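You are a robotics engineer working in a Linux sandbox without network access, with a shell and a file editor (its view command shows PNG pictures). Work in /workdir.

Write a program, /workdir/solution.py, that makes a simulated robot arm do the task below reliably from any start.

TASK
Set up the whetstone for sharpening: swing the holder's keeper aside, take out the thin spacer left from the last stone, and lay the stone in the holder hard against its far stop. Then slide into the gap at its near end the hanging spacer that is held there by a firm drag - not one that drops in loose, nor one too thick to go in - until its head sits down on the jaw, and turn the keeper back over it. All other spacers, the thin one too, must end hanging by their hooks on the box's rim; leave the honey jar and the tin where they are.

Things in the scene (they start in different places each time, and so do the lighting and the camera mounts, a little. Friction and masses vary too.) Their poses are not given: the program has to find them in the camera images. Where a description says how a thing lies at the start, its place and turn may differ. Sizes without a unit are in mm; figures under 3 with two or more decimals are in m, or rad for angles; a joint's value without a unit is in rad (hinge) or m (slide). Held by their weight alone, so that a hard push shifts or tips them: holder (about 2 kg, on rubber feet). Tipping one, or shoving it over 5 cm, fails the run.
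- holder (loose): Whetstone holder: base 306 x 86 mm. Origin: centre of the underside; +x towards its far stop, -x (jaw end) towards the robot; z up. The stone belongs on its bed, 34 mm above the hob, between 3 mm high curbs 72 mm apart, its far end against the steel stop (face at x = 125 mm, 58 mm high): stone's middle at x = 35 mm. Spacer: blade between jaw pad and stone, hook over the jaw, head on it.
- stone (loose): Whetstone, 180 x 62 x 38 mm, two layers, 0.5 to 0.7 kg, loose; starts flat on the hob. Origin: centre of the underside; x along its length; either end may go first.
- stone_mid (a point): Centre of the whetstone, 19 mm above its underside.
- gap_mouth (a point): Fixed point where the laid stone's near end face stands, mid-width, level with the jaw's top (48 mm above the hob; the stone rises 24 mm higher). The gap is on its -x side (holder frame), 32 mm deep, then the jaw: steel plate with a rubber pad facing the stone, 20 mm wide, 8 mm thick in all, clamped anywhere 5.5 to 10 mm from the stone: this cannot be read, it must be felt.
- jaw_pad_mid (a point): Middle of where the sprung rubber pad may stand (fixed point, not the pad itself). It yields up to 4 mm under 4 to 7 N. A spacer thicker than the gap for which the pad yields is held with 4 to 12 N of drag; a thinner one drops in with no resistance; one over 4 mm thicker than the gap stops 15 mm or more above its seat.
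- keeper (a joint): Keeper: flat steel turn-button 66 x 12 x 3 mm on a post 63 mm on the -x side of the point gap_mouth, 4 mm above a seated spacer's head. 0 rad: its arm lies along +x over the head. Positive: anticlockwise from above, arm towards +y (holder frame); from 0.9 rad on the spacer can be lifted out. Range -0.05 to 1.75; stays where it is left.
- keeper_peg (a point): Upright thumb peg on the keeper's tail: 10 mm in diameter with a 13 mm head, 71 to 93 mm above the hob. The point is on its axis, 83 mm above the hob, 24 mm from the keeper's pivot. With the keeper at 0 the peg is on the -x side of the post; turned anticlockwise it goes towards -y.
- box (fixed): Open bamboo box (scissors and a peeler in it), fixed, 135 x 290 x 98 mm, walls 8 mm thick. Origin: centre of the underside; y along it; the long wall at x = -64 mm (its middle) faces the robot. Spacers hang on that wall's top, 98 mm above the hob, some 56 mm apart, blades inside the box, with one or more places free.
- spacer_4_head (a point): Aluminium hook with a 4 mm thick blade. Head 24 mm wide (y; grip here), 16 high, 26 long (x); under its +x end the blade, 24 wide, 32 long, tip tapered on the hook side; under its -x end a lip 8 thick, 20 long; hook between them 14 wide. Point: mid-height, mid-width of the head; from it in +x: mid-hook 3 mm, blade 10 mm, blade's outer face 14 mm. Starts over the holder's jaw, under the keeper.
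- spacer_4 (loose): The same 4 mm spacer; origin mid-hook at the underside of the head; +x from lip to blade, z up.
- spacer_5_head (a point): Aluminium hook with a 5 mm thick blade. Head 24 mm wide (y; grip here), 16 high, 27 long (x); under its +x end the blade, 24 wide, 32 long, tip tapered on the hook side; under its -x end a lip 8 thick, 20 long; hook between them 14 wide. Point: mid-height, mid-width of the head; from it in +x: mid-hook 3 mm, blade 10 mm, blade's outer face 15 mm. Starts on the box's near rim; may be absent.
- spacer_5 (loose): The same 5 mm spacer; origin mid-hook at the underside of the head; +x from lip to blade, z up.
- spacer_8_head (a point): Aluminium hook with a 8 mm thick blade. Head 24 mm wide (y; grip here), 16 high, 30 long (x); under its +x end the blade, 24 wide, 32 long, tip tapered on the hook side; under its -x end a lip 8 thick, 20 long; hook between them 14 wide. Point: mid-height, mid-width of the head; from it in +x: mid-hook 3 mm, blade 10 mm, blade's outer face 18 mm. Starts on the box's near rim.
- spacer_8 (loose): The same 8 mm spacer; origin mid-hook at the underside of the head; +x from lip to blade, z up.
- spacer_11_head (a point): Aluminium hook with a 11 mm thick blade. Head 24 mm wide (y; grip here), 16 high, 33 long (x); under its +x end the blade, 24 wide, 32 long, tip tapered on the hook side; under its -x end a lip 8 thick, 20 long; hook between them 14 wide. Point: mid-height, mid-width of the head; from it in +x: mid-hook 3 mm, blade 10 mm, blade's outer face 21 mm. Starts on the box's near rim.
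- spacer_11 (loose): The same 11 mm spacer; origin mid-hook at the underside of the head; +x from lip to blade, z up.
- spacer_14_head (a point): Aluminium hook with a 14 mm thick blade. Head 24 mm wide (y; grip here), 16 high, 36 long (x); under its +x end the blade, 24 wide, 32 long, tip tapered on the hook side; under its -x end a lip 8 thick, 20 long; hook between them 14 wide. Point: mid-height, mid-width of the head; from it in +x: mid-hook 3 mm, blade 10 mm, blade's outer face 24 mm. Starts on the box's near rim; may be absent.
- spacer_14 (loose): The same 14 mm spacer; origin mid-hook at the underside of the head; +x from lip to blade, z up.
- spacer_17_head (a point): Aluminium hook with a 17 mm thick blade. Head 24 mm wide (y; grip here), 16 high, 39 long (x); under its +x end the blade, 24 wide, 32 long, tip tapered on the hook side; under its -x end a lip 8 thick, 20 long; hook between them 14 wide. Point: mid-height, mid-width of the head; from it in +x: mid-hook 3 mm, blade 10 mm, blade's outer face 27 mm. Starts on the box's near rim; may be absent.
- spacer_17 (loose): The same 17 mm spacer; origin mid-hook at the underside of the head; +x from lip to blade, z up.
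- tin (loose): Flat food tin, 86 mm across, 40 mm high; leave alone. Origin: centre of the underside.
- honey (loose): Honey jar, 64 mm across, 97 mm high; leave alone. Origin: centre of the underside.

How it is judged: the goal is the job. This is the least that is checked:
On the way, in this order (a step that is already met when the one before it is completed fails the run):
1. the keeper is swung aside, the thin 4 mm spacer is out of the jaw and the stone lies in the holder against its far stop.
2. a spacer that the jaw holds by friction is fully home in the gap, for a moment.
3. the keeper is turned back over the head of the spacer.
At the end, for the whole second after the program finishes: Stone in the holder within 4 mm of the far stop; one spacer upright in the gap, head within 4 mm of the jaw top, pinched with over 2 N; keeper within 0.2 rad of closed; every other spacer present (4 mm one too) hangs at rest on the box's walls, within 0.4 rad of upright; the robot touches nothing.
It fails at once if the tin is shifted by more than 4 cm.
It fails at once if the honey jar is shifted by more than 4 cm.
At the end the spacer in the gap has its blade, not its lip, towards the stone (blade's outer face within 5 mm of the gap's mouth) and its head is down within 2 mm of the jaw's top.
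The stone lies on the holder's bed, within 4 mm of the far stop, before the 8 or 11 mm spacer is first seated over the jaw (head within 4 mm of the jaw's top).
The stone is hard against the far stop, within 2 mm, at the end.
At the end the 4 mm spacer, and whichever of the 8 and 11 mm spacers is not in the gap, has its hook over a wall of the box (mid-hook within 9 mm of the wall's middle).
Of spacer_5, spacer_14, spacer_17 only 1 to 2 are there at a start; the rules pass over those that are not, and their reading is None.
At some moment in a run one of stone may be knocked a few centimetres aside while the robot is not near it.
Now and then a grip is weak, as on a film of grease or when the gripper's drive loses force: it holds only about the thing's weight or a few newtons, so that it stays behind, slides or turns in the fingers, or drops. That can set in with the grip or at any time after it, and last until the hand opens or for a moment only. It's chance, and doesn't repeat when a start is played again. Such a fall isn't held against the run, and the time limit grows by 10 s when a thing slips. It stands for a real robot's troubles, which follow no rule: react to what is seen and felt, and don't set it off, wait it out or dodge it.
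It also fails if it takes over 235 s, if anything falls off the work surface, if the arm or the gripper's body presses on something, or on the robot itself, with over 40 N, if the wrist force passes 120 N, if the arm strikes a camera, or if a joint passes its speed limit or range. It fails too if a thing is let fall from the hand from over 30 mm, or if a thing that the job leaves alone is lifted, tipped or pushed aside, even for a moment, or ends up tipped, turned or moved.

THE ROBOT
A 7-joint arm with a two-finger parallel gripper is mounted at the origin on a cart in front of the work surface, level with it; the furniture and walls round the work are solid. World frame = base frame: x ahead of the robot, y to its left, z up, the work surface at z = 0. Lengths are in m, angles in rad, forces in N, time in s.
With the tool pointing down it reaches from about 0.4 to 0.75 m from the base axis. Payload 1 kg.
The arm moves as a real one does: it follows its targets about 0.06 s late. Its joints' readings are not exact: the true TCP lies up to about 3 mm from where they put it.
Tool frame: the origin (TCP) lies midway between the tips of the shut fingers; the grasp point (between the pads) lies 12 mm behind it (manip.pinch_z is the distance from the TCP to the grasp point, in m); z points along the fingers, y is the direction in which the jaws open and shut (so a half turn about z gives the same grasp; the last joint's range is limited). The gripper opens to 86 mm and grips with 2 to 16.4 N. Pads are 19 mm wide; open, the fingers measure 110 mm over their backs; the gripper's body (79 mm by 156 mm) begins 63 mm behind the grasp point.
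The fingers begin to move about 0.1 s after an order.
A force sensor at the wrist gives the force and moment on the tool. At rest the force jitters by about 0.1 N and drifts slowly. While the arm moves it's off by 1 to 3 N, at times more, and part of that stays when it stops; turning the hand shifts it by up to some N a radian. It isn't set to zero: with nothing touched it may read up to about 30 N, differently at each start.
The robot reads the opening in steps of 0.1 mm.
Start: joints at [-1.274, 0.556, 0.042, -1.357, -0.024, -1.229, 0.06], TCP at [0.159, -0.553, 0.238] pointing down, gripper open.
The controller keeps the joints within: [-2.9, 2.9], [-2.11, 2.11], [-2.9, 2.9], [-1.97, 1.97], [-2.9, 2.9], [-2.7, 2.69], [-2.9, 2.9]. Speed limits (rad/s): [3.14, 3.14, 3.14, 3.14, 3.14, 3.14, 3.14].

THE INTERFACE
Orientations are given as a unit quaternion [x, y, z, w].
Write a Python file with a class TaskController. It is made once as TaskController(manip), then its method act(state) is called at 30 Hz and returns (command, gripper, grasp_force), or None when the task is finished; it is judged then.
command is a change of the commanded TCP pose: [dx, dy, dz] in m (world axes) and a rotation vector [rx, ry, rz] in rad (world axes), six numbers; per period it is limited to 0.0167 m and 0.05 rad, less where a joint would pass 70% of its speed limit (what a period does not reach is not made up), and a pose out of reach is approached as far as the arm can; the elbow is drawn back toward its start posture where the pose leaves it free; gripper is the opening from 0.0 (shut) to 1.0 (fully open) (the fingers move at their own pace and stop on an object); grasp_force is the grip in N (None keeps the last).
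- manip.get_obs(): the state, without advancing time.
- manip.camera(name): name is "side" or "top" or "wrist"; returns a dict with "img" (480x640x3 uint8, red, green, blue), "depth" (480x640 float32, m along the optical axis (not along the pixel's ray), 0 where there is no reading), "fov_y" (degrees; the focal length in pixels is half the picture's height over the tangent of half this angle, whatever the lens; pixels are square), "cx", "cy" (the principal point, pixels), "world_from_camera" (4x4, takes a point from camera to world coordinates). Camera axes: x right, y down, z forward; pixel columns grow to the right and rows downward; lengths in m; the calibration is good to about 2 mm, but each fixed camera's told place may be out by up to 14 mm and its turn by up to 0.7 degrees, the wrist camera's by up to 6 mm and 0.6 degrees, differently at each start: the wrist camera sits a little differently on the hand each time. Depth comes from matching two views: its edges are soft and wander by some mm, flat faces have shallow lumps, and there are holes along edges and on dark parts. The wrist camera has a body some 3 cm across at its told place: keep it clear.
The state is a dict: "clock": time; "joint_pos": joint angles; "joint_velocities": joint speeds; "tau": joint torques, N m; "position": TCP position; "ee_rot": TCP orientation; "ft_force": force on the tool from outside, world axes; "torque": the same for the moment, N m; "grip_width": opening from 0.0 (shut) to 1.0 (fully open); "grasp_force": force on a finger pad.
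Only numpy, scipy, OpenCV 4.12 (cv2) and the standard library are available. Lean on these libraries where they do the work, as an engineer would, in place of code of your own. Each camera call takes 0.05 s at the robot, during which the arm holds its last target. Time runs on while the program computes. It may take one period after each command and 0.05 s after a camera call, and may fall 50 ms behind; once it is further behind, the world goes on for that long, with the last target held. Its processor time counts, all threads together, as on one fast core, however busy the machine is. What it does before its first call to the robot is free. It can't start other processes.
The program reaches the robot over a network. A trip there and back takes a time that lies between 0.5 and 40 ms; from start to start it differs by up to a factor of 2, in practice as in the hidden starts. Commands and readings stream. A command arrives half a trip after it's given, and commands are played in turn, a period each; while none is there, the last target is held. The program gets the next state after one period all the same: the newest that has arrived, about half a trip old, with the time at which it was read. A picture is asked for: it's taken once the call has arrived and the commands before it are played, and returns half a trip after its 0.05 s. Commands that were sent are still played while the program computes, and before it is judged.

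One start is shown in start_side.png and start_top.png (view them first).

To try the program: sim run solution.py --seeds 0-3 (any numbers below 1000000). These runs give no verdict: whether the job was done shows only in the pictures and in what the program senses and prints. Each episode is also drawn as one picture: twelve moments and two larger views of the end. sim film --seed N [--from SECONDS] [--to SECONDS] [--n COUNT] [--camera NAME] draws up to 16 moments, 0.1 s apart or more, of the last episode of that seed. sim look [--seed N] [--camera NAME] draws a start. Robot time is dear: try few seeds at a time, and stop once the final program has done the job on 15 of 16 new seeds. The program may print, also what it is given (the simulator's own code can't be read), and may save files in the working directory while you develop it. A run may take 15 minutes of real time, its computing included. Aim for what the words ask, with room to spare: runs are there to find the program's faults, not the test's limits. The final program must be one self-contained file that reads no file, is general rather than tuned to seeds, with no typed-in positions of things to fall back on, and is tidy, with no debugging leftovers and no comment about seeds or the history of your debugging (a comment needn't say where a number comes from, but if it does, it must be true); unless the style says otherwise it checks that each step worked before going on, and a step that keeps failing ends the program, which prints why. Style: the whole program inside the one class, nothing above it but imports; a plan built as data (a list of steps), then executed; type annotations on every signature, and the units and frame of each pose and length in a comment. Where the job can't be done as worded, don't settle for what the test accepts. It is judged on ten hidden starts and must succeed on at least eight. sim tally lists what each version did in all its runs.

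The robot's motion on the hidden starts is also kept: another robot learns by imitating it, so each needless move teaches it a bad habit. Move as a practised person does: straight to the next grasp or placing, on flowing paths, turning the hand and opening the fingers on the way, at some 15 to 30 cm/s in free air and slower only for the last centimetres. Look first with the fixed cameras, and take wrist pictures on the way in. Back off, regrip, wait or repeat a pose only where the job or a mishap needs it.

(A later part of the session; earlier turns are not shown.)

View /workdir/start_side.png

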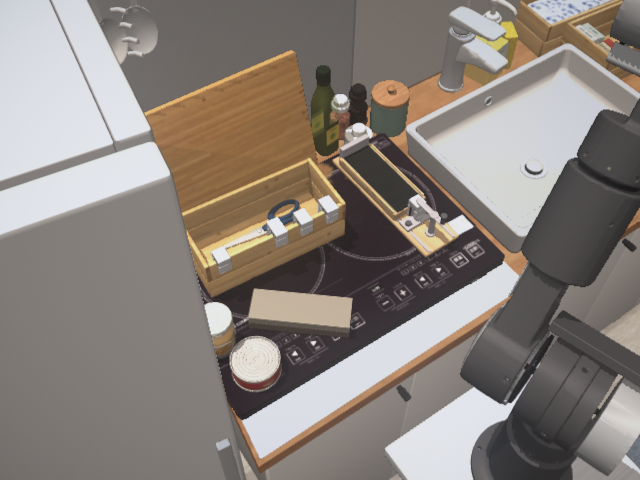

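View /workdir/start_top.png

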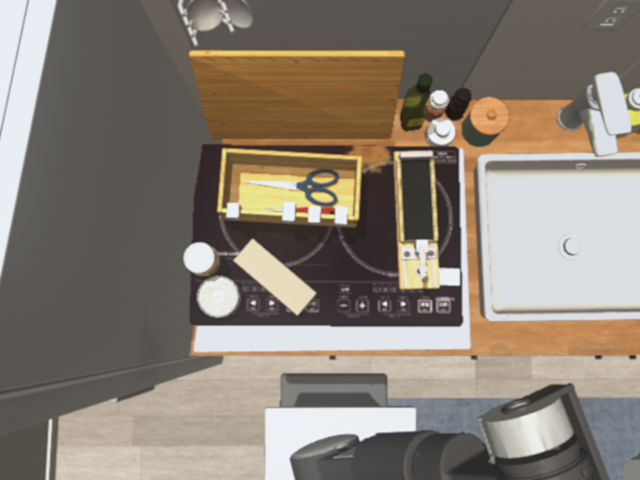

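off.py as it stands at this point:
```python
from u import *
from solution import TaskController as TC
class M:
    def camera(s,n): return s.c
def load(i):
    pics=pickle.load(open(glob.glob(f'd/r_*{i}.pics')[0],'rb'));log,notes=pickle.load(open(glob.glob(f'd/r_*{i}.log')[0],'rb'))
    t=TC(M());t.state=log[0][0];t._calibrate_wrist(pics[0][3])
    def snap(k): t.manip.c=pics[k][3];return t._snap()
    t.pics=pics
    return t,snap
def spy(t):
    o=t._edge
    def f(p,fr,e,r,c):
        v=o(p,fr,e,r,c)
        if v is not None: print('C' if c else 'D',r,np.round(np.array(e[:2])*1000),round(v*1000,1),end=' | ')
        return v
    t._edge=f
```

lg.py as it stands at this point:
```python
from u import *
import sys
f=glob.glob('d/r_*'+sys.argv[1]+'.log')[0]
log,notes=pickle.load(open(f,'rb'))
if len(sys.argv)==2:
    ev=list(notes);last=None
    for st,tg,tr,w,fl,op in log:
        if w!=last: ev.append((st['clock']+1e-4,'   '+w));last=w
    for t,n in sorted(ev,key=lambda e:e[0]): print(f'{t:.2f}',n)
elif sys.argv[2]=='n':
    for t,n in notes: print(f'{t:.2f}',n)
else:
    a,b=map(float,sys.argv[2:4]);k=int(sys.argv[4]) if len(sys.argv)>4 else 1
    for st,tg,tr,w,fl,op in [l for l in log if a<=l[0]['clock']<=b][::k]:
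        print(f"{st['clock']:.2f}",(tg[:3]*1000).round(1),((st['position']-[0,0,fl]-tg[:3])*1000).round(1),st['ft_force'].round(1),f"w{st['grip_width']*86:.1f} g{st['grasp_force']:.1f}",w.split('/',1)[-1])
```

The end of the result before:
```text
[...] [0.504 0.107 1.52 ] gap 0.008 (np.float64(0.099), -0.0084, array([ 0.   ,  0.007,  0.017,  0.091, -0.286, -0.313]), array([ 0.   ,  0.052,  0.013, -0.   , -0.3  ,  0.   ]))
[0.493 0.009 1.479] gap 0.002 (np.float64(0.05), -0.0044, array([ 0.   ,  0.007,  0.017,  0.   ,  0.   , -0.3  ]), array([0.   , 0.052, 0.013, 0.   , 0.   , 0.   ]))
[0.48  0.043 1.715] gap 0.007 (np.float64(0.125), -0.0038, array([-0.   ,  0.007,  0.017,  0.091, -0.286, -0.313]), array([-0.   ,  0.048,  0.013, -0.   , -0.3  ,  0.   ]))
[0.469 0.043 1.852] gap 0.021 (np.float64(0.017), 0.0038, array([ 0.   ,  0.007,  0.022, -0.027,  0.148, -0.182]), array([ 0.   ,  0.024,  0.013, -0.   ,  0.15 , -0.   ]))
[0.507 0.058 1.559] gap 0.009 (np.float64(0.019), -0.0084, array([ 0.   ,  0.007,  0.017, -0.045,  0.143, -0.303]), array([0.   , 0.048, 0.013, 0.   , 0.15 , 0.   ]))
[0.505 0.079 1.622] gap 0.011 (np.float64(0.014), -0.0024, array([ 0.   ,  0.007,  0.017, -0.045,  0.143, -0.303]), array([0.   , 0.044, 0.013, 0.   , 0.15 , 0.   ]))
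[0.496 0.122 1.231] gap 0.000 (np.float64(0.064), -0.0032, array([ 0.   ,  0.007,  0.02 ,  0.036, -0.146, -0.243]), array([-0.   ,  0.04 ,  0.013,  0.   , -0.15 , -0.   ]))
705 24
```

```bash
cd /workdir && python3 - <<'E'
from off import *
t,snap=load(2719);print(t.told_mount)
E
python3 lg.py 2719 | awk '$1>15 && $1<27'; python3 lg.py 2719 16.5 19.6 1
```

```bash
cd /workdir && for p in 2660 2656 2716 2735 2658 2719 2701; do echo == $p; python3 lg.py $p n | grep -E "check_stone|held_stone" ; done; python3 lg.py 2658 | awk '$1>38'
```

```text
[[-0.0002 -0.9498 -0.3128  0.0841]
 [-1.      0.0003 -0.0001  0.0067]
 [ 0.0002  0.3128 -0.9498  0.1448]
 [ 0.      0.      0.      1.    ]]
16.63    lay_stone/carry_stone/approach/go
17.39    lay_stone/carry_stone/approach
17.56 _see_held_stone [ 0.0004  0.     -0.0119  0.     -0.0055  0.    ]
17.56    lay_stone/carry_stone/go
17.77    lay_stone/lower_stone/feel
18.80    lay_stone/push_stone_home/feel
19.10    lay_stone/push_stone_home
19.23    lay_stone/release
19.43    lay_stone/go
19.63    lay_stone/approach/go
19.87    lay_stone/approach
20.03 _check_stone [ 0.558  -0.1536  0.0348  0.0014  0.0012 -0.0029] [ 0.0326  0.0018  0.0348  0.0024  0.0012 -0.0029] stop 0.001 short 0.0034
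20.03    recover/release
20.28    recover/go
20.38    lay_stone/take_stone/arc_to/approach/go
20.41    lay_stone/take_stone/arc_to/approach
20.57 _see_stone [ 5.579e-01 -1.536e-01  3.480e-02  2.100e-03  1.800e-03  4.000e-04] fridge [-0.0096  0.4074  0.     -0.1356  0.      0.    ]
20.57 plan [0.    0.    0.013 0.    0.    0.   ] [0.    0.    0.013 0.    0.    0.   ] 0.0323
20.58    lay_stone/take_stone/go
21.05    lay_stone/take_stone/feel
21.75    lay_stone/take_stone/close
22.12    lay_stone/lower_stone/go
22.28    lay_stone/lower_stone/settle
22.58    lay_stone/push_stone_home/feel
23.12    lay_stone/push_stone_home
23.82    lay_stone/release
24.02    lay_stone/go
24.22    lay_stone/approach/go
24.48    lay_stone/approach
24.65 _check_stone [ 0.561  -0.1561  0.0348 -0.0051  0.0011  0.0006] [ 0.0357 -0.0007  0.0348 -0.0042  0.0011  0.0006] stop 0.001 short 0.0003
24.65    fit_spacer/take/arc_to/go
25.66    fit_spacer/take/arc_to/approach/go
26.06    fit_spacer/take/arc_to/approach
26.23 _see_box [0.618  0.1061 0.     0.0958 0.     0.    ] -0.0021
26.23 _see_spacer rim [-0.065   0.1088  0.0986  0.0018  0.      0.    ] [7.657  8.0048]
26.23    fit_spacer/take/go
26.73    fit_spacer/take/feel
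16.52 [425.1 -46.2  95.9] [ 4.9 11.   3.6] [ 6.3 -2.8 -3.8] w62.2 g16.4 carry_stone/go
16.56 [424.5 -49.1  95.9] [ 5.  11.3  3.5] [ 6.8 -2.3 -3.6] w62.2 g16.4 carry_stone/go
16.59 [423.9 -51.9  95.9] [ 5.  11.6  3.5] [ 6.8 -2.9 -4.4] w62.2 g16.4 carry_stone/go
16.62 [423.5 -54.8  95.9] [ 4.8 12.   3.5] [ 7.3 -1.9 -4.3] w62.2 g16.4 carry_stone/approach/go
16.66 [423.7 -57.7  95.9] [ 4.  12.6  3.4] [ 6.7 -1.3 -3.9] w62.2 g16.4 carry_stone/approach/go
16.69 [424.7 -60.9  95.9] [ 2.4 13.3  3.4] [ 6.2 -1.3 -4.6] w62.2 g16.4 carry_stone/approach/go
16.73 [426.8 -64.2  95.9] [-0.2 14.   3.3] [ 5.9 -1.5 -4.3] w62.2 g16.4 carry_stone/approach/go
16.76 [430.  -67.7  95.9] [-3.7 14.9  3.3] [ 5.1 -1.3 -4.1] w62.2 g16.4 carry_stone/approach/go
16.79 [434.2 -71.4  95.9] [-7.8 15.7  3.2] [ 4.8 -1.3 -3.6] w62.2 g16.4 carry_stone/approach/go
16.82 [439.3 -75.2  95.9] [-11.6  16.5   3.1] [ 5.  -1.4 -4.4] w62.2 g16.4 carry_stone/approach/go
16.86 [444.9 -79.2  95.9] [-14.7  17.2   3. ] [ 4.1 -2.4 -4.4] w62.2 g16.4 carry_stone/approach/go
16.89 [450.8 -83.2  95.9] [-16.7  17.6   3. ] [ 4.9 -1.6 -4.5] w62.2 g16.4 carry_stone/approach/go
16.93 [456.7 -87.2  95.9] [-17.5  17.7   3. ] [ 5.6 -2.1 -4. ] w62.2 g16.4 carry_stone/approach/go
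16.96 [462.6 -91.2  95.9] [-17.5  17.1   3.4] [ 6.5 -2.4 -4.5] w62.2 g16.4 carry_stone/approach/go
16.99 [468.4 -95.2  95.9] [-17.1  16.    3.8] [ 6.9 -2.1 -3.9] w62.2 g16.4 carry_stone/approach/go
17.02 [474.3 -99.2  95.9] [-16.8  14.7   4.2] [ 6.2 -1.8 -3. ] w62.2 g16.4 carry_stone/approach/go
17.06 [ 480.2 -103.3   95.9] [-16.6  13.7   4.3] [ 6.3 -3.3 -3.3] w62.2 g16.4 carry_stone/approach/go
17.09 [ 486.1 -107.3   95.9] [-16.6  13.7   4.2] [ 5.7 -1.7 -4.4] w62.2 g16.4 carry_stone/approach/go
17.12 [ 492.  -111.3   95.9] [-16.8  14.2   4. ] [ 5.7 -2.3 -3.6] w62.2 g16.4 carry_stone/approach/go
17.16 [ 497.9 -115.3   95.9] [-17.   14.8   3.8] [ 5.7 -1.3 -3.6] w62.2 g16.4 carry_stone/approach/go
17.19 [ 503.8 -119.3   95.9] [-17.1  15.1   3.6] [ 5.9 -1.7 -3.9] w62.2 g16.4 carry_stone/approach/go
17.23 [ 509.7 -123.3   95.9] [-17.1  15.2   3.5] [ 7.3 -1.6 -3.9] w62.2 g16.4 carry_stone/approach/go
17.26 [ 515.6 -127.3   95.9] [-17.2  15.    3.5] [ 6.6 -2.1 -4.5] w62.2 g16.4 carry_stone/approach/go
17.29 [ 521.5 -131.3   95.9] [-17.2  14.7   3.5] [ 5.9 -2.6 -3.6] w62.2 g16.4 carry_stone/approach/go
17.32 [ 527.4 -135.3   95.9] [-17.3  14.6   3.5] [ 6.3 -2.7 -4. ] w62.2 g16.4 carry_stone/approach/go
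17.36 [ 533.3 -139.3   95.9] [-17.4  14.6   3.5] [ 6.3 -2.7 -3.5] w62.2 g16.4 carry_stone/approach/go
17.39 [ 538.9 -143.2   95.9] [-17.2  14.5   3.4] [ 6.3 -2.2 -4. ] w62.2 g16.4 carry_stone/approach
17.43 [ 544.  -146.7   95.9] [-16.5  14.1   3.3] [ 6.3 -2.8 -3.9] w62.2 g16.4 carry_stone/approach
17.46 [ 548.4 -149.7   95.9] [-15.1  13.2   3.2] [ 6.9 -2.2 -3.7] w62.2 g16.4 carry_stone/approach
17.49 [ 551.9 -152.    95.9] [-12.7  11.6   3. ] [ 7.1 -2.6 -4.5] w62.2 g16.4 carry_stone/approach
17.52 [ 554.3 -153.7   95.9] [-9.5  9.3  2.9] [ 6.9 -2.7 -4.2] w62.2 g16.4 carry_stone/approach
17.56 [ 555.8 -154.7   95.8] [-6.1  6.6  2.9] [ 8.  -2.5 -3.2] w62.2 g16.4 carry_stone/go
17.67 [ 556.6 -155.2   95.2] [ 1.1 -0.3  2.9] [ 8.6 -3.9 -4. ] w62.2 g16.4 carry_stone/go
17.70 [ 556.9 -155.4   94.1] [-0.4  0.2  3.9] [ 6.7 -3.7 -4. ] w62.2 g16.4 carry_stone/go
17.73 [ 556.9 -155.4   92.4] [-1.7  2.   5.4] [ 3.7 -2.1 -2.5] w62.2 g16.4 carry_stone/go
17.77 [ 557.  -155.4   90. ] [-0.7  3.4  6.5] [ 4.3 -0.5 -2.8] w62.2 g16.4 lower_stone/feel
17.80 [ 557.  -155.4   87.2] [1.7 3.5 7.5] [ 7.3 -0.8 -3.8] w62.2 g16.4 lower_stone/feel
17.83 [ 557.1 -155.4   84.2] [3.1 3.1 8.6] [ 8.4 -1.1 -4.4] w62.2 g16.4 lower_stone/feel
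17.87 [ 557.2 -155.4   81.4] [3.  2.3 9.6] [ 6.5 -1.5 -4.3] w62.2 g16.4 lower_stone/feel
17.90 [ 557.2 -155.4   78.8] [ 3.5  1.  10.1] [ 5.2 -1.3 -3.7] w62.2 g16.4 lower_stone/feel
17.93 [ 557.2 -155.4   76.7] [ 4.8 -0.6  9.6] [ 7.3 -2.3 -3.8] w62.2 g16.4 lower_stone/feel
17.97 [ 557.3 -155.4   75. ] [ 5.6 -1.8  8.3] [ 8.3 -3.1 -3.2] w62.2 g16.4 lower_stone/feel
18.00 [ 557.3 -155.4   73.6] [ 4.7 -2.2  6.5] [ 7.8 -2.4 -4. ] w62.2 g16.4 lower_stone/feel
18.03 [ 557.3 -155.4   72.2] [ 2.7 -1.9  4.6] [ 6.3 -2.8 -4.5] w62.2 g16.4 lower_stone/feel
18.07 [ 557.3 -155.4   70.9] [ 0.7 -1.3  3.1] [ 5.  -3.  -4.9] w62.2 g16.4 lower_stone/feel
18.10 [ 557.3 -155.4   69.5] [-0.7 -0.7  2.2] [ 5.1 -1.9 -4.8] w62.2 g16.4 lower_stone/feel
18.13 [ 557.3 -155.4   68.2] [-1.1 -0.4  2. ] [ 5.1 -2.  -4.3] w62.2 g16.4 lower_stone/feel
18.17 [ 557.3 -155.4   66.9] [-0.7 -0.4  2.3] [ 5.4 -1.8 -4. ] w62.2 g16.4 lower_stone/feel
18.20 [ 557.3 -155.4   65.5] [ 0.  -0.5  2.8] [ 6.  -1.8 -4. ] w62.2 g16.4 lower_stone/feel
18.23 [ 557.3 -155.4   64.2] [ 0.7 -0.7  3.2] [ 6.4 -1.8 -3.3] w62.2 g16.4 lower_stone/feel
18.27 [ 557.3 -155.4   62.8] [ 1.1 -0.8  3.4] [ 6.7 -2.3 -3.5] w62.2 g16.4 lower_stone/feel
18.30 [ 557.3 -155.4   61.5] [ 1.  -0.8  3.4] [ 7.  -2.5 -3.8] w62.2 g16.4 lower_stone/feel
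18.33 [ 557.3 -155.4   60.2] [ 0.5 -0.7  3.3] [ 6.6 -2.1 -4.2] w62.2 g16.4 lower_stone/feel
18.37 [ 557.3 -155.4   58.8] [-0.  -0.5  3. ] [ 6.3 -1.7 -4.3] w62.2 g16.4 lower_stone/feel
18.40 [ 557.3 -155.4   57.5] [-0.4 -0.3  2.8] [ 5.9 -2.  -4.4] w62.2 g16.4 lower_stone/feel
18.43 [ 557.3 -155.4   56.1] [-0.6 -0.2  2.6] [ 5.6 -2.  -3.9] w62.2 g16.4 lower_stone/feel
18.47 [ 557.3 -155.4   54.8] [-0.6 -0.1  2.6] [ 6.2 -2.2 -3.9] w62.2 g16.4 lower_stone/feel
18.50 [ 557.3 -155.4   53.5] [-0.5 -0.1  2.5] [ 6.1 -2.2 -3.9] w62.2 g16.4 lower_stone/feel
18.53 [ 557.3 -155.4   52.3] [-0.3 -0.1  2.4] [ 6.4 -1.9 -3.5] w62.2 g16.4 lower_stone/feel
18.57 [ 557.3 -155.4   51.3] [-0.2 -0.1  2.1] [ 6.2 -1.5 -4. ] w62.2 g16.4 lower_stone/feel
18.60 [ 557.3 -155.4   50.6] [-0.1 -0.1  1.6] [ 6.8 -1.7 -4.1] w62.2 g16.4 lower_stone/feel
18.63 [ 557.3 -155.4   50. ] [-0.2 -0.1  0.8] [ 6.1 -1.7 -4.1] w62.2 g16.4 lower_stone/feel
18.67 [ 557.3 -155.4   49.7] [-0.3 -0.  -0. ] [ 6.3 -1.8 -3.8] w62.2 g16.4 lower_stone/feel
18.70 [ 557.3 -155.4   49.5] [-0.5  0.  -0.8] [ 6.3 -2.3 -4.5] w62.2 g16.4 lower_stone/feel
18.73 [ 557.3 -155.4   49.4] [-0.6  0.1 -1.5] [ 6.1 -1.8 -4.5] w62.2 g16.4 lower_stone/feel
18.77 [ 557.3 -155.4   49.4] [-0.7  0.1 -1.9] [ 5.9 -1.9 -4.2] w62.2 g16.4 lower_stone/feel
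18.80 [ 557.3 -155.4   49.4] [-0.7  0.1 -2. ] [ 5.4 -1.2 -2.8] w62.2 g16.4 push_stone_home/feel
18.83 [ 557.4 -155.4   49.4] [-0.7  0.  -2.1] [ 5.4 -0.7 -0.5] w62.2 g16.4 push_stone_home/feel
18.87 [ 557.5 -155.4   49.4] [-0.8  0.  -2.1] [ 4.8 -0.4  2.4] w62.2 g16.4 push_stone_home/feel
18.90 [ 557.8 -155.4   49.4] [-1.1  0.  -2.1] [4.5 0.1 4.3] w62.2 g16.4 push_stone_home/feel
18.93 [ 558.1 -155.4   49.4] [-1.4  0.  -2.1] [4.  0.3 6.4] w62.2 g16.4 push_stone_home/feel
18.97 [ 558.5 -155.4   49.4] [-1.9  0.  -2.1] [3.8 0.4 6.3] w62.2 g16.4 push_stone_home/feel
19.00 [ 559.1 -155.4   49.4] [-2.4  0.  -2.1] [4.1 0.2 4.9] w62.2 g16.4 push_stone_home/feel
19.03 [ 559.6 -155.4   49.4] [-2.9  0.  -2.1] [ 3.8 -0.   3.9] w62.2 g16.4 push_stone_home/feel
19.07 [ 560.2 -155.4   49.4] [-3.5  0.  -2.1] [ 3.5 -0.2  2.8] w62.2 g16.4 push_stone_home/feel
19.10 [ 558.5 -154.9   49.4] [-1.8 -0.4 -2.1] [ 3.3 -0.2  2.3] w62.2 g16.4 push_stone_home
19.13 [ 557.6 -154.6   49.4] [-0.8 -0.8 -2.1] [ 2.9 -0.6  1. ] w62.2 g16.4 push_stone_home
19.17 [ 557.1 -154.4   49.4] [ 0.4 -1.2 -2.1] [ 4.4 -1.  -0.7] w62.2 g16.4 push_stone_home
19.20 [ 557.4 -154.5   49.4] [ 1.1 -1.3 -2.1] [ 7.1 -2.1 -3.5] w62.2 g16.4 push_stone_home
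19.23 [ 557.4 -154.5   49.4] [ 1.1 -1.2 -1.8] [ 7.8 -2.6 -4.1] w62.2 g16.4 release
19.27 [ 557.4 -154.5   49.4] [ 0.2 -0.5 -1.3] [ 7.  -2.4 -3.9] w62.2 g16.4 release
19.30 [ 557.4 -154.5   49.4] [-0.8  0.3 -1. ] [ 5.  -1.3 -3.5] w62.2 g16.4 release
19.33 [ 557.4 -154.5   49.4] [-0.8  0.7 -1.1] [ 5.7 -1.5 -4.2] w62.2 g16.4 release
19.37 [ 557.4 -154.5   49.4] [-0.2  0.7 -1.1] [ 6.6 -1.3 -0.3] w62.5 g0.3 release
19.40 [ 557.4 -154.5   49.4] [ 0.4  0.  -0.1] [ 5.6 -2.   1.3] w65.3 g0.0 release
19.43 [ 557.4 -154.5   49.8] [ 1.4 -0.8  1.1] [ 5.9 -1.8  2.1] w69.6 g0.0 go
19.47 [ 557.4 -154.5   50.7] [ 1.9 -1.5  1. ] [ 6.1 -2.1  1.8] w74.9 g0.0 go
19.50 [ 557.4 -154.5   52.6] [ 1.9 -1.7 -0.7] [ 5.9 -2.1  1.3] w78.5 g0.0 go
19.53 [ 557.4 -154.5   55.7] [ 1.6 -1.4 -4.1] [ 6.1 -1.9  1.4] w80.2 g0.0 go
19.57 [ 557.4 -154.5   60.1] [ 1.2 -1.  -8.6] [ 6.6 -2.1  0.9] w81.2 g0.0 go
19.60 [ 557.4 -154.5   65.7] [  0.3  -0.2 -13.5] [ 7.  -1.8  0.5] w81.5 g0.0 go
```

```text
== 2660
17.81 _see_held_stone [ 0.      0.     -0.012   0.     -0.0029  0.    ]
19.55 _see_held_stone [-0.      0.     -0.0121  0.     -0.0032  0.    ]
22.90 _check_stone [ 0.5734 -0.1466  0.0348 -0.0624  0.0014 -0.0044] [ 0.0363 -0.0005  0.0348  0.0017  0.0014 -0.0044] stop 0.0005 short -0.0008
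27.82 _check_stone [ 0.5736 -0.1452  0.035  -0.0562  0.002  -0.0049] [ 0.0364  0.0011  0.035   0.0079  0.002  -0.0049] stop None short None
38.46 _check_stone [ 5.736e-01 -1.452e-01  3.490e-02 -5.630e-02 -1.000e-04 -3.400e-03] [ 0.0365  0.0012  0.0349  0.0079 -0.0001 -0.0034] stop None short None
== 2656
14.34 _see_held_stone [ 0.0004  0.     -0.0285  0.     -0.0041  0.    ]
18.78 _see_held_stone [-0.0003  0.     -0.0139  0.     -0.0026  0.    ]
20.72 _see_held_stone [-0.0004  0.     -0.014   0.     -0.0022  0.    ]
23.96 _check_stone [ 0.591  -0.1871  0.034  -0.1029  0.0008 -0.0024] [ 0.0362 -0.0009  0.034  -0.0026  0.0008 -0.0024] stop -0.0 short -0.0012
28.82 _check_stone [ 0.5908 -0.187   0.0341 -0.1096  0.      0.002 ] [ 0.036  -0.001   0.0341 -0.0092  0.      0.002 ] stop None short None
== 2716
14.69 _see_held_stone [ 0.0004  0.     -0.0125  0.     -0.0007  0.    ]
16.63 _see_held_stone [-0.0014  0.     -0.0162  0.      0.0098  0.    ]
19.88 _check_stone [ 0.5308 -0.1967  0.0346 -0.1218  0.0015 -0.0012] [ 0.0351  0.0001  0.0346  0.0063  0.0015 -0.0012] stop -0.0002 short -0.0003
24.57 _check_stone [ 0.5297 -0.1955  0.0347 -0.1285  0.0014  0.0054] [ 0.0339  0.0014  0.0347 -0.0003  0.0014  0.0054] stop None short None
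33.90 _check_stone [ 0.5313 -0.1994  0.0345 -0.124   0.0013 -0.0009] [ 0.036  -0.0022  0.0345  0.0041  0.0013 -0.0009] stop -0.0002 short -0.0013
41.30 _check_stone [ 0.53   -0.1974  0.0347 -0.1026  0.0007  0.0028] [0.0345 0.0003 0.0347 0.0256 0.0007 0.0028] stop None short None
== 2735
13.82 _see_held_stone [-0.0003  0.     -0.0127  0.      0.0002  0.    ]
15.35 _see_held_stone [-0.0003  0.     -0.0128  0.     -0.0003  0.    ]
18.58 _check_stone [ 0.5828 -0.1958  0.0343 -0.1116  0.0019 -0.0016] [ 0.0359 -0.0002  0.0343 -0.0018  0.0019 -0.0016] stop 0.0001 short -0.0007
24.19 _check_stone [ 5.830e-01 -1.951e-01  3.430e-02 -1.145e-01  4.000e-04 -2.100e-03] [ 0.0359  0.0004  0.0343 -0.0047  0.0004 -0.0021] stop None short None
35.73 _check_stone [ 5.790e-01 -2.008e-01  3.440e-02 -1.163e-01  5.000e-04 -7.000e-04] [ 0.0326 -0.0055  0.0344 -0.0065  0.0005 -0.0007] stop None short None
45.91 _check_stone [ 0.5823 -0.1944  0.0342 -0.111   0.0024  0.0023] [ 0.0352  0.0013  0.0342 -0.0012  0.0024  0.0023] stop -0.0001 short -0.0003
51.48 _check_stone [ 0.583  -0.1944  0.0344 -0.1231  0.0006 -0.0038] [ 0.0359  0.0013  0.0344 -0.0133  0.0006 -0.0038] stop None short None
== 2658
14.27 _see_held_stone [ 0.0002  0.     -0.0124  0.     -0.0011  0.    ]
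15.93 _see_held_stone [ 0.0002  0.     -0.0124  0.     -0.0007  0.    ]
19.13 _check_stone [ 5.649e-01 -1.680e-01  3.450e-02 -1.215e-01 -4.000e-04  2.400e-03] [ 0.0354 -0.0005  0.0345  0.0025 -0.0004  0.0024] stop 0.0004 short 0.0
24.37 _check_stone [ 0.5646 -0.1667  0.0347 -0.1246  0.0014  0.0026] [ 0.0348  0.0012  0.0347 -0.0005  0.0014  0.0026] stop None short None
35.17 _check_stone [ 5.628e-01 -1.631e-01  3.470e-02 -1.292e-01  2.000e-04  2.600e-03] [ 0.0327  0.0016  0.0347 -0.0273  0.0002  0.0026] stop None short None
44.27 _check_stone [ 0.5649 -0.163   0.036  -0.1003  0.0006  0.0488] [0.0348 0.0018 0.036  0.0016 0.0006 0.0488] stop 0.0005 short 0.0007
46.77 _see_held_stone [-0.0008  0.     -0.0139  0.     -0.0072  0.    ]
47.21 _see_held_stone [-0.0005  0.     -0.0139  0.     -0.0054  0.    ]
50.31 _check_stone [ 0.5648 -0.1659  0.0345 -0.1124  0.0008 -0.0043] [ 0.035  -0.0011  0.0345 -0.0105  0.0008 -0.0043] stop 0.0004 short 0.0004
55.16 _check_stone [ 0.5641 -0.165   0.0347 -0.119   0.0017  0.0025] [ 0.0341 -0.0002  0.0347 -0.0171  0.0017  0.0025] stop None short None
64.58 _check_stone [ 5.648e-01 -1.657e-01  3.460e-02 -1.068e-01 -1.000e-04 -3.800e-03] [ 0.0349 -0.0008  0.0346 -0.0049 -0.0001 -0.0038] stop 0.0005 short 0.0006
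69.42 _check_stone [ 0.5642 -0.1647  0.0347 -0.1112  0.0016  0.0011] [ 0.0341  0.0001  0.0347 -0.0093  0.0016  0.0011] stop None short None
78.95 _check_stone [ 5.648e-01 -1.658e-01  3.450e-02 -1.049e-01  7.000e-04 -5.000e-04] [ 0.0348 -0.001   0.0345 -0.003   0.0007 -0.0005] stop 0.0004 short 0.0005
83.81 _check_stone [ 5.644e-01 -1.646e-01  3.480e-02 -1.086e-01 -4.000e-04  1.000e-04] [ 0.0342  0.0001  0.0348 -0.0067 -0.0004  0.0001] stop None short None
== 2719
14.98 _see_held_stone [ 0.0006  0.     -0.0119  0.     -0.0069  0.    ]
17.56 _see_held_stone [ 0.0004  0.     -0.0119  0.     -0.0055  0.    ]
20.03 _check_stone [ 0.558  -0.1536  0.0348  0.0014  0.0012 -0.0029] [ 0.0326  0.0018  0.0348  0.0024  0.0012 -0.0029] stop 0.001 short 0.0034
24.65 _check_stone [ 0.561  -0.1561  0.0348 -0.0051  0.0011  0.0006] [ 0.0357 -0.0007  0.0348 -0.0042  0.0011  0.0006] stop 0.001 short 0.0003
29.70 _check_stone [ 5.614e-01 -1.564e-01  3.500e-02 -7.100e-03  5.000e-04 -1.800e-03] [ 0.0359 -0.005   0.035  -0.0328  0.0005 -0.0018] stop None short None
40.25 _check_stone [ 5.615e-01 -1.563e-01  3.490e-02 -4.000e-03 -4.000e-04 -5.000e-03] [ 0.0361  0.0001  0.0349  0.0003 -0.0004 -0.005 ] stop None short None
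== 2701
15.11 _see_held_stone [ 0.0001  0.     -0.0125  0.     -0.0063  0.    ]
17.52 _see_held_stone [ 0.0001  0.     -0.0125  0.     -0.0065  0.    ]
21.06 _check_stone [ 0.5837 -0.1859  0.0342 -0.0411  0.0017 -0.002 ] [ 0.0368  0.      0.0342 -0.0023  0.0017 -0.002 ] stop 0.0002 short -0.0017
25.10 _check_stone [ 0.5785 -0.1913  0.0342 -0.0447  0.0016  0.0017] [ 0.0318 -0.0047  0.0342 -0.0059  0.0016  0.0017] stop None short None
33.45 _check_stone [ 0.5833 -0.1862  0.0342 -0.0354  0.0011  0.0016] [0.0365 0.0006 0.0342 0.0034 0.0011 0.0016] stop -0.0002 short -0.0017
37.10 _check_stone [ 0.5825 -0.1858  0.0341 -0.0517  0.0015  0.0044] [ 0.0357  0.0004  0.0341 -0.0129  0.0015  0.0044] stop None short None
47.55 _check_stone [ 0.5828 -0.1858  0.0343 -0.0497 -0.0012  0.0011] [ 0.0359  0.0009  0.0343 -0.0109 -0.0012  0.0011] stop None short None
38.43    recover/hang/release
38.63    recover/hang/go
38.83    recover/release
39.03    recover/go
39.13    fit_spacer/lay_stone/take_stone/arc_to/go
39.97    fit_spacer/lay_stone/take_stone/arc_to/approach/go
40.33    fit_spacer/lay_stone/take_stone/arc_to/approach
40.50 _see_stone [ 0.5629 -0.164   0.0345 -0.1249  0.0011 -0.0024] fridge [ 0.0063  0.4003  0.     -0.1251  0.      0.    ]
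40.50 plan [-0.     0.     0.013  0.     0.     0.   ] [-0.     0.     0.013  0.     0.     0.   ] 0.0559
40.50    fit_spacer/lay_stone/take_stone/go
40.97    fit_spacer/lay_stone/take_stone/feel
41.67    fit_spacer/lay_stone/take_stone/close
42.03    fit_spacer/lay_stone/lower_stone/go
42.20    fit_spacer/lay_stone/lower_stone/settle
42.50    fit_spacer/lay_stone/push_stone_home/feel
42.67    fit_spacer/lay_stone/push_stone_home
43.43    fit_spacer/lay_stone/release
43.63    fit_spacer/lay_stone/go
43.83    fit_spacer/lay_stone/approach/go
44.10    fit_spacer/lay_stone/approach
44.27 _check_stone [ 0.5649 -0.163   0.036  -0.1003  0.0006  0.0488] [0.0348 0.0018 0.036  0.0016 0.0006 0.0488] stop 0.0005 short 0.0007
44.27    recover/release
44.50    recover/go
44.57    fit_spacer/lay_stone/take_stone/arc_to/approach/go
44.60    fit_spacer/lay_stone/take_stone/arc_to/approach
44.77 _see_stone [ 5.654e-01 -1.630e-01  3.600e-02 -9.940e-02 -1.000e-04  4.990e-02] fridge [ 0.0063  0.4003  0.     -0.1251  0.      0.    ]
44.77 plan [ 0.     0.     0.013 -0.     0.     0.   ] [ 0.     0.     0.013 -0.     0.     0.   ] 0.06
44.77    fit_spacer/lay_stone/take_stone/go
45.28    fit_spacer/lay_stone/take_stone/feel
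45.98    fit_spacer/lay_stone/take_stone/close
46.34    fit_spacer/lay_stone/carry_stone/approach/go
46.61    fit_spacer/lay_stone/carry_stone/approach
46.77 _see_held_stone [-0.0008  0.     -0.0139  0.     -0.0072  0.    ]
46.78    fit_spacer/lay_stone/carry_stone/go
47.01    fit_spacer/lay_stone/carry_stone/approach/go
47.04    fit_spacer/lay_stone/carry_stone/approach
47.21 _see_held_stone [-0.0005  0.     -0.0139  0.     -0.0054  0.    ]
47.21    fit_spacer/lay_stone/carry_stone/go
47.41    fit_spacer/lay_stone/lower_stone/feel
48.44    fit_spacer/lay_stone/push_stone_home/feel
48.94    fit_spacer/lay_stone/push_stone_home
49.48    fit_spacer/lay_stone/release
49.68    fit_spacer/lay_stone/go
49.88    fit_spacer/lay_stone/approach/go
50.14    fit_spacer/lay_stone/approach
50.31 _check_stone [ 0.5648 -0.1659  0.0345 -0.1124  0.0008 -0.0043] [ 0.035  -0.0011  0.0345 -0.0105  0.0008 -0.0043] stop 0.0004 short 0.0004
50.31    fit_spacer/take/arc_to/go
51.21    fit_spacer/take/arc_to/approach/go
51.63    fit_spacer/take/arc_to/approach
51.79 _see_box [ 0.6254  0.1118  0.     -0.0653  0.      0.    ] -0.0013
51.79 _see_spacer rim [-0.0635  0.0521  0.0982 -0.0003  0.      0.    ] [11.4719 10.5327 11.1273 11.2368]
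51.79    fit_spacer/take/go
52.29    fit_spacer/take/feel
52.89    fit_spacer/take/close
53.23    fit_spacer/take/lift/go
53.73    fit_spacer/insert/arc_to/go
54.59    fit_spacer/insert/arc_to/approach/go
54.99    fit_spacer/insert/arc_to/approach
55.16 _see_held_spacer [-0.0034  0.     -0.0017  0.      0.      0.    ]
55.16 _see_holder [ 0.5302 -0.1614  0.     -0.1019  0.      0.    ] -0.0013
55.16 _check_stone [ 0.5641 -0.165   0.0347 -0.119   0.0017  0.0025] [ 0.0341 -0.0002  0.0347 -0.0171  0.0017  0.0025] stop None short None
55.16    recover/go
55.66    recover/hang/arc_to/go
56.49    recover/hang/arc_to/approach/go
56.86    recover/hang/arc_to/approach
57.02 _see_box [ 0.6258  0.1117  0.     -0.0654  0.      0.    ] -0.0013
57.02 _see_spacer rim [-0.0649 -0.0518  0.0982 -0.      0.      0.    ] [17.3811 17.5642 17.6051]
57.02 _see_spacer rim [-0.0648  0.0006  0.0985 -0.      0.      0.    ] [3.9429 4.4228 4.3643 4.321 ]
57.02 _see_spacer rim [-0.0645  0.1066  0.0982 -0.      0.      0.    ] [8.0951 8.2609 8.3483 8.3197]
57.02 _see_held_spacer [-0.0039  0.     -0.0018  0.      0.      0.    ]
57.03    recover/hang/go
57.36    recover/hang/feel
58.43    recover/hang/release
58.63    recover/hang/go
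58.83    recover/release
59.03    recover/go
59.13    fit_spacer/lay_stone/take_stone/arc_to/go
59.96    fit_spacer/lay_stone/take_stone/arc_to/approach/go
60.33    fit_spacer/lay_stone/take_stone/arc_to/approach
60.49 _see_stone [ 0.565  -0.1659  0.0346 -0.1122  0.0016 -0.0022] fridge [ 0.0063  0.4003  0.     -0.1251  0.      0.    ]
60.49 plan [ 0.     0.     0.013  0.     0.    -0.   ] [ 0.     0.     0.013  0.     0.    -0.   ] 0.058
60.49    fit_spacer/lay_stone/take_stone/go
60.96    fit_spacer/lay_stone/take_stone/feel
61.66    fit_spacer/lay_stone/take_stone/close
62.03    fit_spacer/lay_stone/lower_stone/go
62.23    fit_spacer/lay_stone/lower_stone/settle
62.53    fit_spacer/lay_stone/push_stone_home/feel
63.04    fit_spacer/lay_stone/push_stone_home
63.74    fit_spacer/lay_stone/release
63.94    fit_spacer/lay_stone/go
64.14    fit_spacer/lay_stone/approach/go
64.41    fit_spacer/lay_stone/approach
64.58 _check_stone [ 5.648e-01 -1.657e-01  3.460e-02 -1.068e-01 -1.000e-04 -3.800e-03] [ 0.0349 -0.0008  0.0346 -0.0049 -0.0001 -0.0038] stop 0.0005 short 0.0006
64.58    fit_spacer/take/arc_to/go
65.48    fit_spacer/take/arc_to/approach/go
65.84    fit_spacer/take/arc_to/approach
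66.01 _see_box [ 0.6255  0.1117  0.     -0.0653  0.      0.    ] -0.0013
66.01 _see_spacer rim [-0.0634  0.0519  0.0982 -0.0001  0.      0.    ] [11.2368 10.8196 11.3173 11.2703]
66.01    fit_spacer/take/go
66.51    fit_spacer/take/feel
67.16    fit_spacer/take/close
67.49    fit_spacer/take/lift/go
67.99    fit_spacer/insert/arc_to/go
68.86    fit_spacer/insert/arc_to/approach/go
69.26    fit_spacer/insert/arc_to/approach
69.42 _see_held_spacer [-0.0034  0.     -0.0017  0.     -0.      0.    ]
69.42 _see_holder [ 0.5303 -0.1613  0.     -0.1019  0.      0.    ] -0.0013
69.42 _check_stone [ 0.5642 -0.1647  0.0347 -0.1112  0.0016  0.0011] [ 0.0341  0.0001  0.0347 -0.0093  0.0016  0.0011] stop None short None
69.43    recover/go
69.93    recover/hang/arc_to/go
70.76    recover/hang/arc_to/approach/go
71.13    recover/hang/arc_to/approach
71.29 _see_box [ 0.6258  0.1116  0.     -0.0659  0.      0.    ] -0.0013
71.29 _see_spacer rim [-0.0647 -0.0519  0.0984  0.      0.      0.    ] [17.3811 17.5642 17.6051 17.5205]
71.29 _see_spacer rim [-0.0648  0.0009  0.0985  0.      0.      0.    ] [4.4228 4.3643 4.321  4.3459]
71.29 _see_spacer rim [-0.0645  0.1067  0.0982  0.      0.      0.    ] [8.2609 8.3483 8.3197 8.3013]
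71.29 _see_held_spacer [-0.0039  0.     -0.0017  0.     -0.      0.    ]
71.29    recover/hang/go
71.63    recover/hang/feel
72.69    recover/hang/release
72.89    recover/hang/go
73.09    recover/release
73.29    recover/go
73.39    fit_spacer/lay_stone/take_stone/arc_to/go
74.23    fit_spacer/lay_stone/take_stone/arc_to/approach/go
74.59    fit_spacer/lay_stone/take_stone/arc_to/approach
74.76 _see_stone [ 0.565  -0.1653  0.0345 -0.1077  0.0009  0.0013] fridge [ 0.0063  0.4003  0.     -0.1251  0.      0.    ]
74.76 plan [-0.     0.     0.013 -0.     0.     0.   ] [-0.     0.     0.013 -0.     0.     0.   ] 0.0576
74.76    fit_spacer/lay_stone/take_stone/go
75.23    fit_spacer/lay_stone/take_stone/feel
75.93    fit_spacer/lay_stone/take_stone/close
76.35    fit_spacer/lay_stone/lower_stone/go
76.55    fit_spacer/lay_stone/lower_stone/settle
76.85    fit_spacer/lay_stone/push_stone_home/feel
77.22    fit_spacer/lay_stone/push_stone_home
78.05    fit_spacer/lay_stone/release
78.25    fit_spacer/lay_stone/go
78.52    fit_spacer/lay_stone/approach/go
78.78    fit_spacer/lay_stone/approach
78.95 _check_stone [ 5.648e-01 -1.658e-01  3.450e-02 -1.049e-01  7.000e-04 -5.000e-04] [ 0.0348 -0.001   0.0345 -0.003   0.0007 -0.0005] stop 0.0004 short 0.0005
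78.95    fit_spacer/take/arc_to/go
79.85    fit_spacer/take/arc_to/approach/go
80.22    fit_spacer/take/arc_to/approach
80.38 _see_box [ 0.6255  0.1118  0.     -0.0663  0.      0.    ] -0.0014
80.38 _see_spacer rim [-0.0636  0.0514  0.0982  0.0004  0.      0.    ] [11.2703 10.7633 11.289  11.341 ]
80.38    fit_spacer/take/go
80.88    fit_spacer/take/feel
81.48    fit_spacer/take/close
81.82    fit_spacer/take/lift/go
82.32    fit_spacer/insert/arc_to/go
83.24    fit_spacer/insert/arc_to/approach/go
83.64    fit_spacer/insert/arc_to/approach
83.81 _see_held_spacer [-0.0033  0.     -0.002   0.      0.0001  0.    ]
83.81 _see_holder [ 0.5303 -0.1612  0.     -0.1019  0.      0.    ] -0.0014
83.81 _check_stone [ 5.644e-01 -1.646e-01  3.480e-02 -1.086e-01 -4.000e-04  1.000e-04] [ 0.0342  0.0001  0.0348 -0.0067 -0.0004  0.0001] stop None short None
83.81    fit_spacer/insert/go
84.04    fit_spacer/insert/feel
85.21    fit_spacer/insert/slide_down
86.99    fit_spacer/insert/release
87.19    fit_spacer/insert/approach/go
87.53    fit_spacer/insert/approach
87.69 _see_spacer jaw [-0.0734  0.0003  0.0484  0.0018 -0.0011  0.0007] [10.7633 11.289  11.341  10.7097]
87.69    turn_keeper/approach/go
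88.32    turn_keeper/approach
88.48 _see_holder [ 0.5271 -0.1615  0.     -0.1159  0.      0.    ] -0.001
88.48 _see_keeper 1.1641
88.48    turn_keeper/go
88.72    turn_keeper/feel
89.36    turn_keeper/close
89.73    turn_keeper/swing
90.63    turn_keeper/release
90.83    turn_keeper/go
91.06    turn_keeper/approach/go
91.53    turn_keeper/approach
91.69 _see_holder [ 0.5287 -0.1643  0.     -0.1327  0.      0.    ] -0.0012
91.69 _see_keeper -0.0626
91.69    settle
92.06
```

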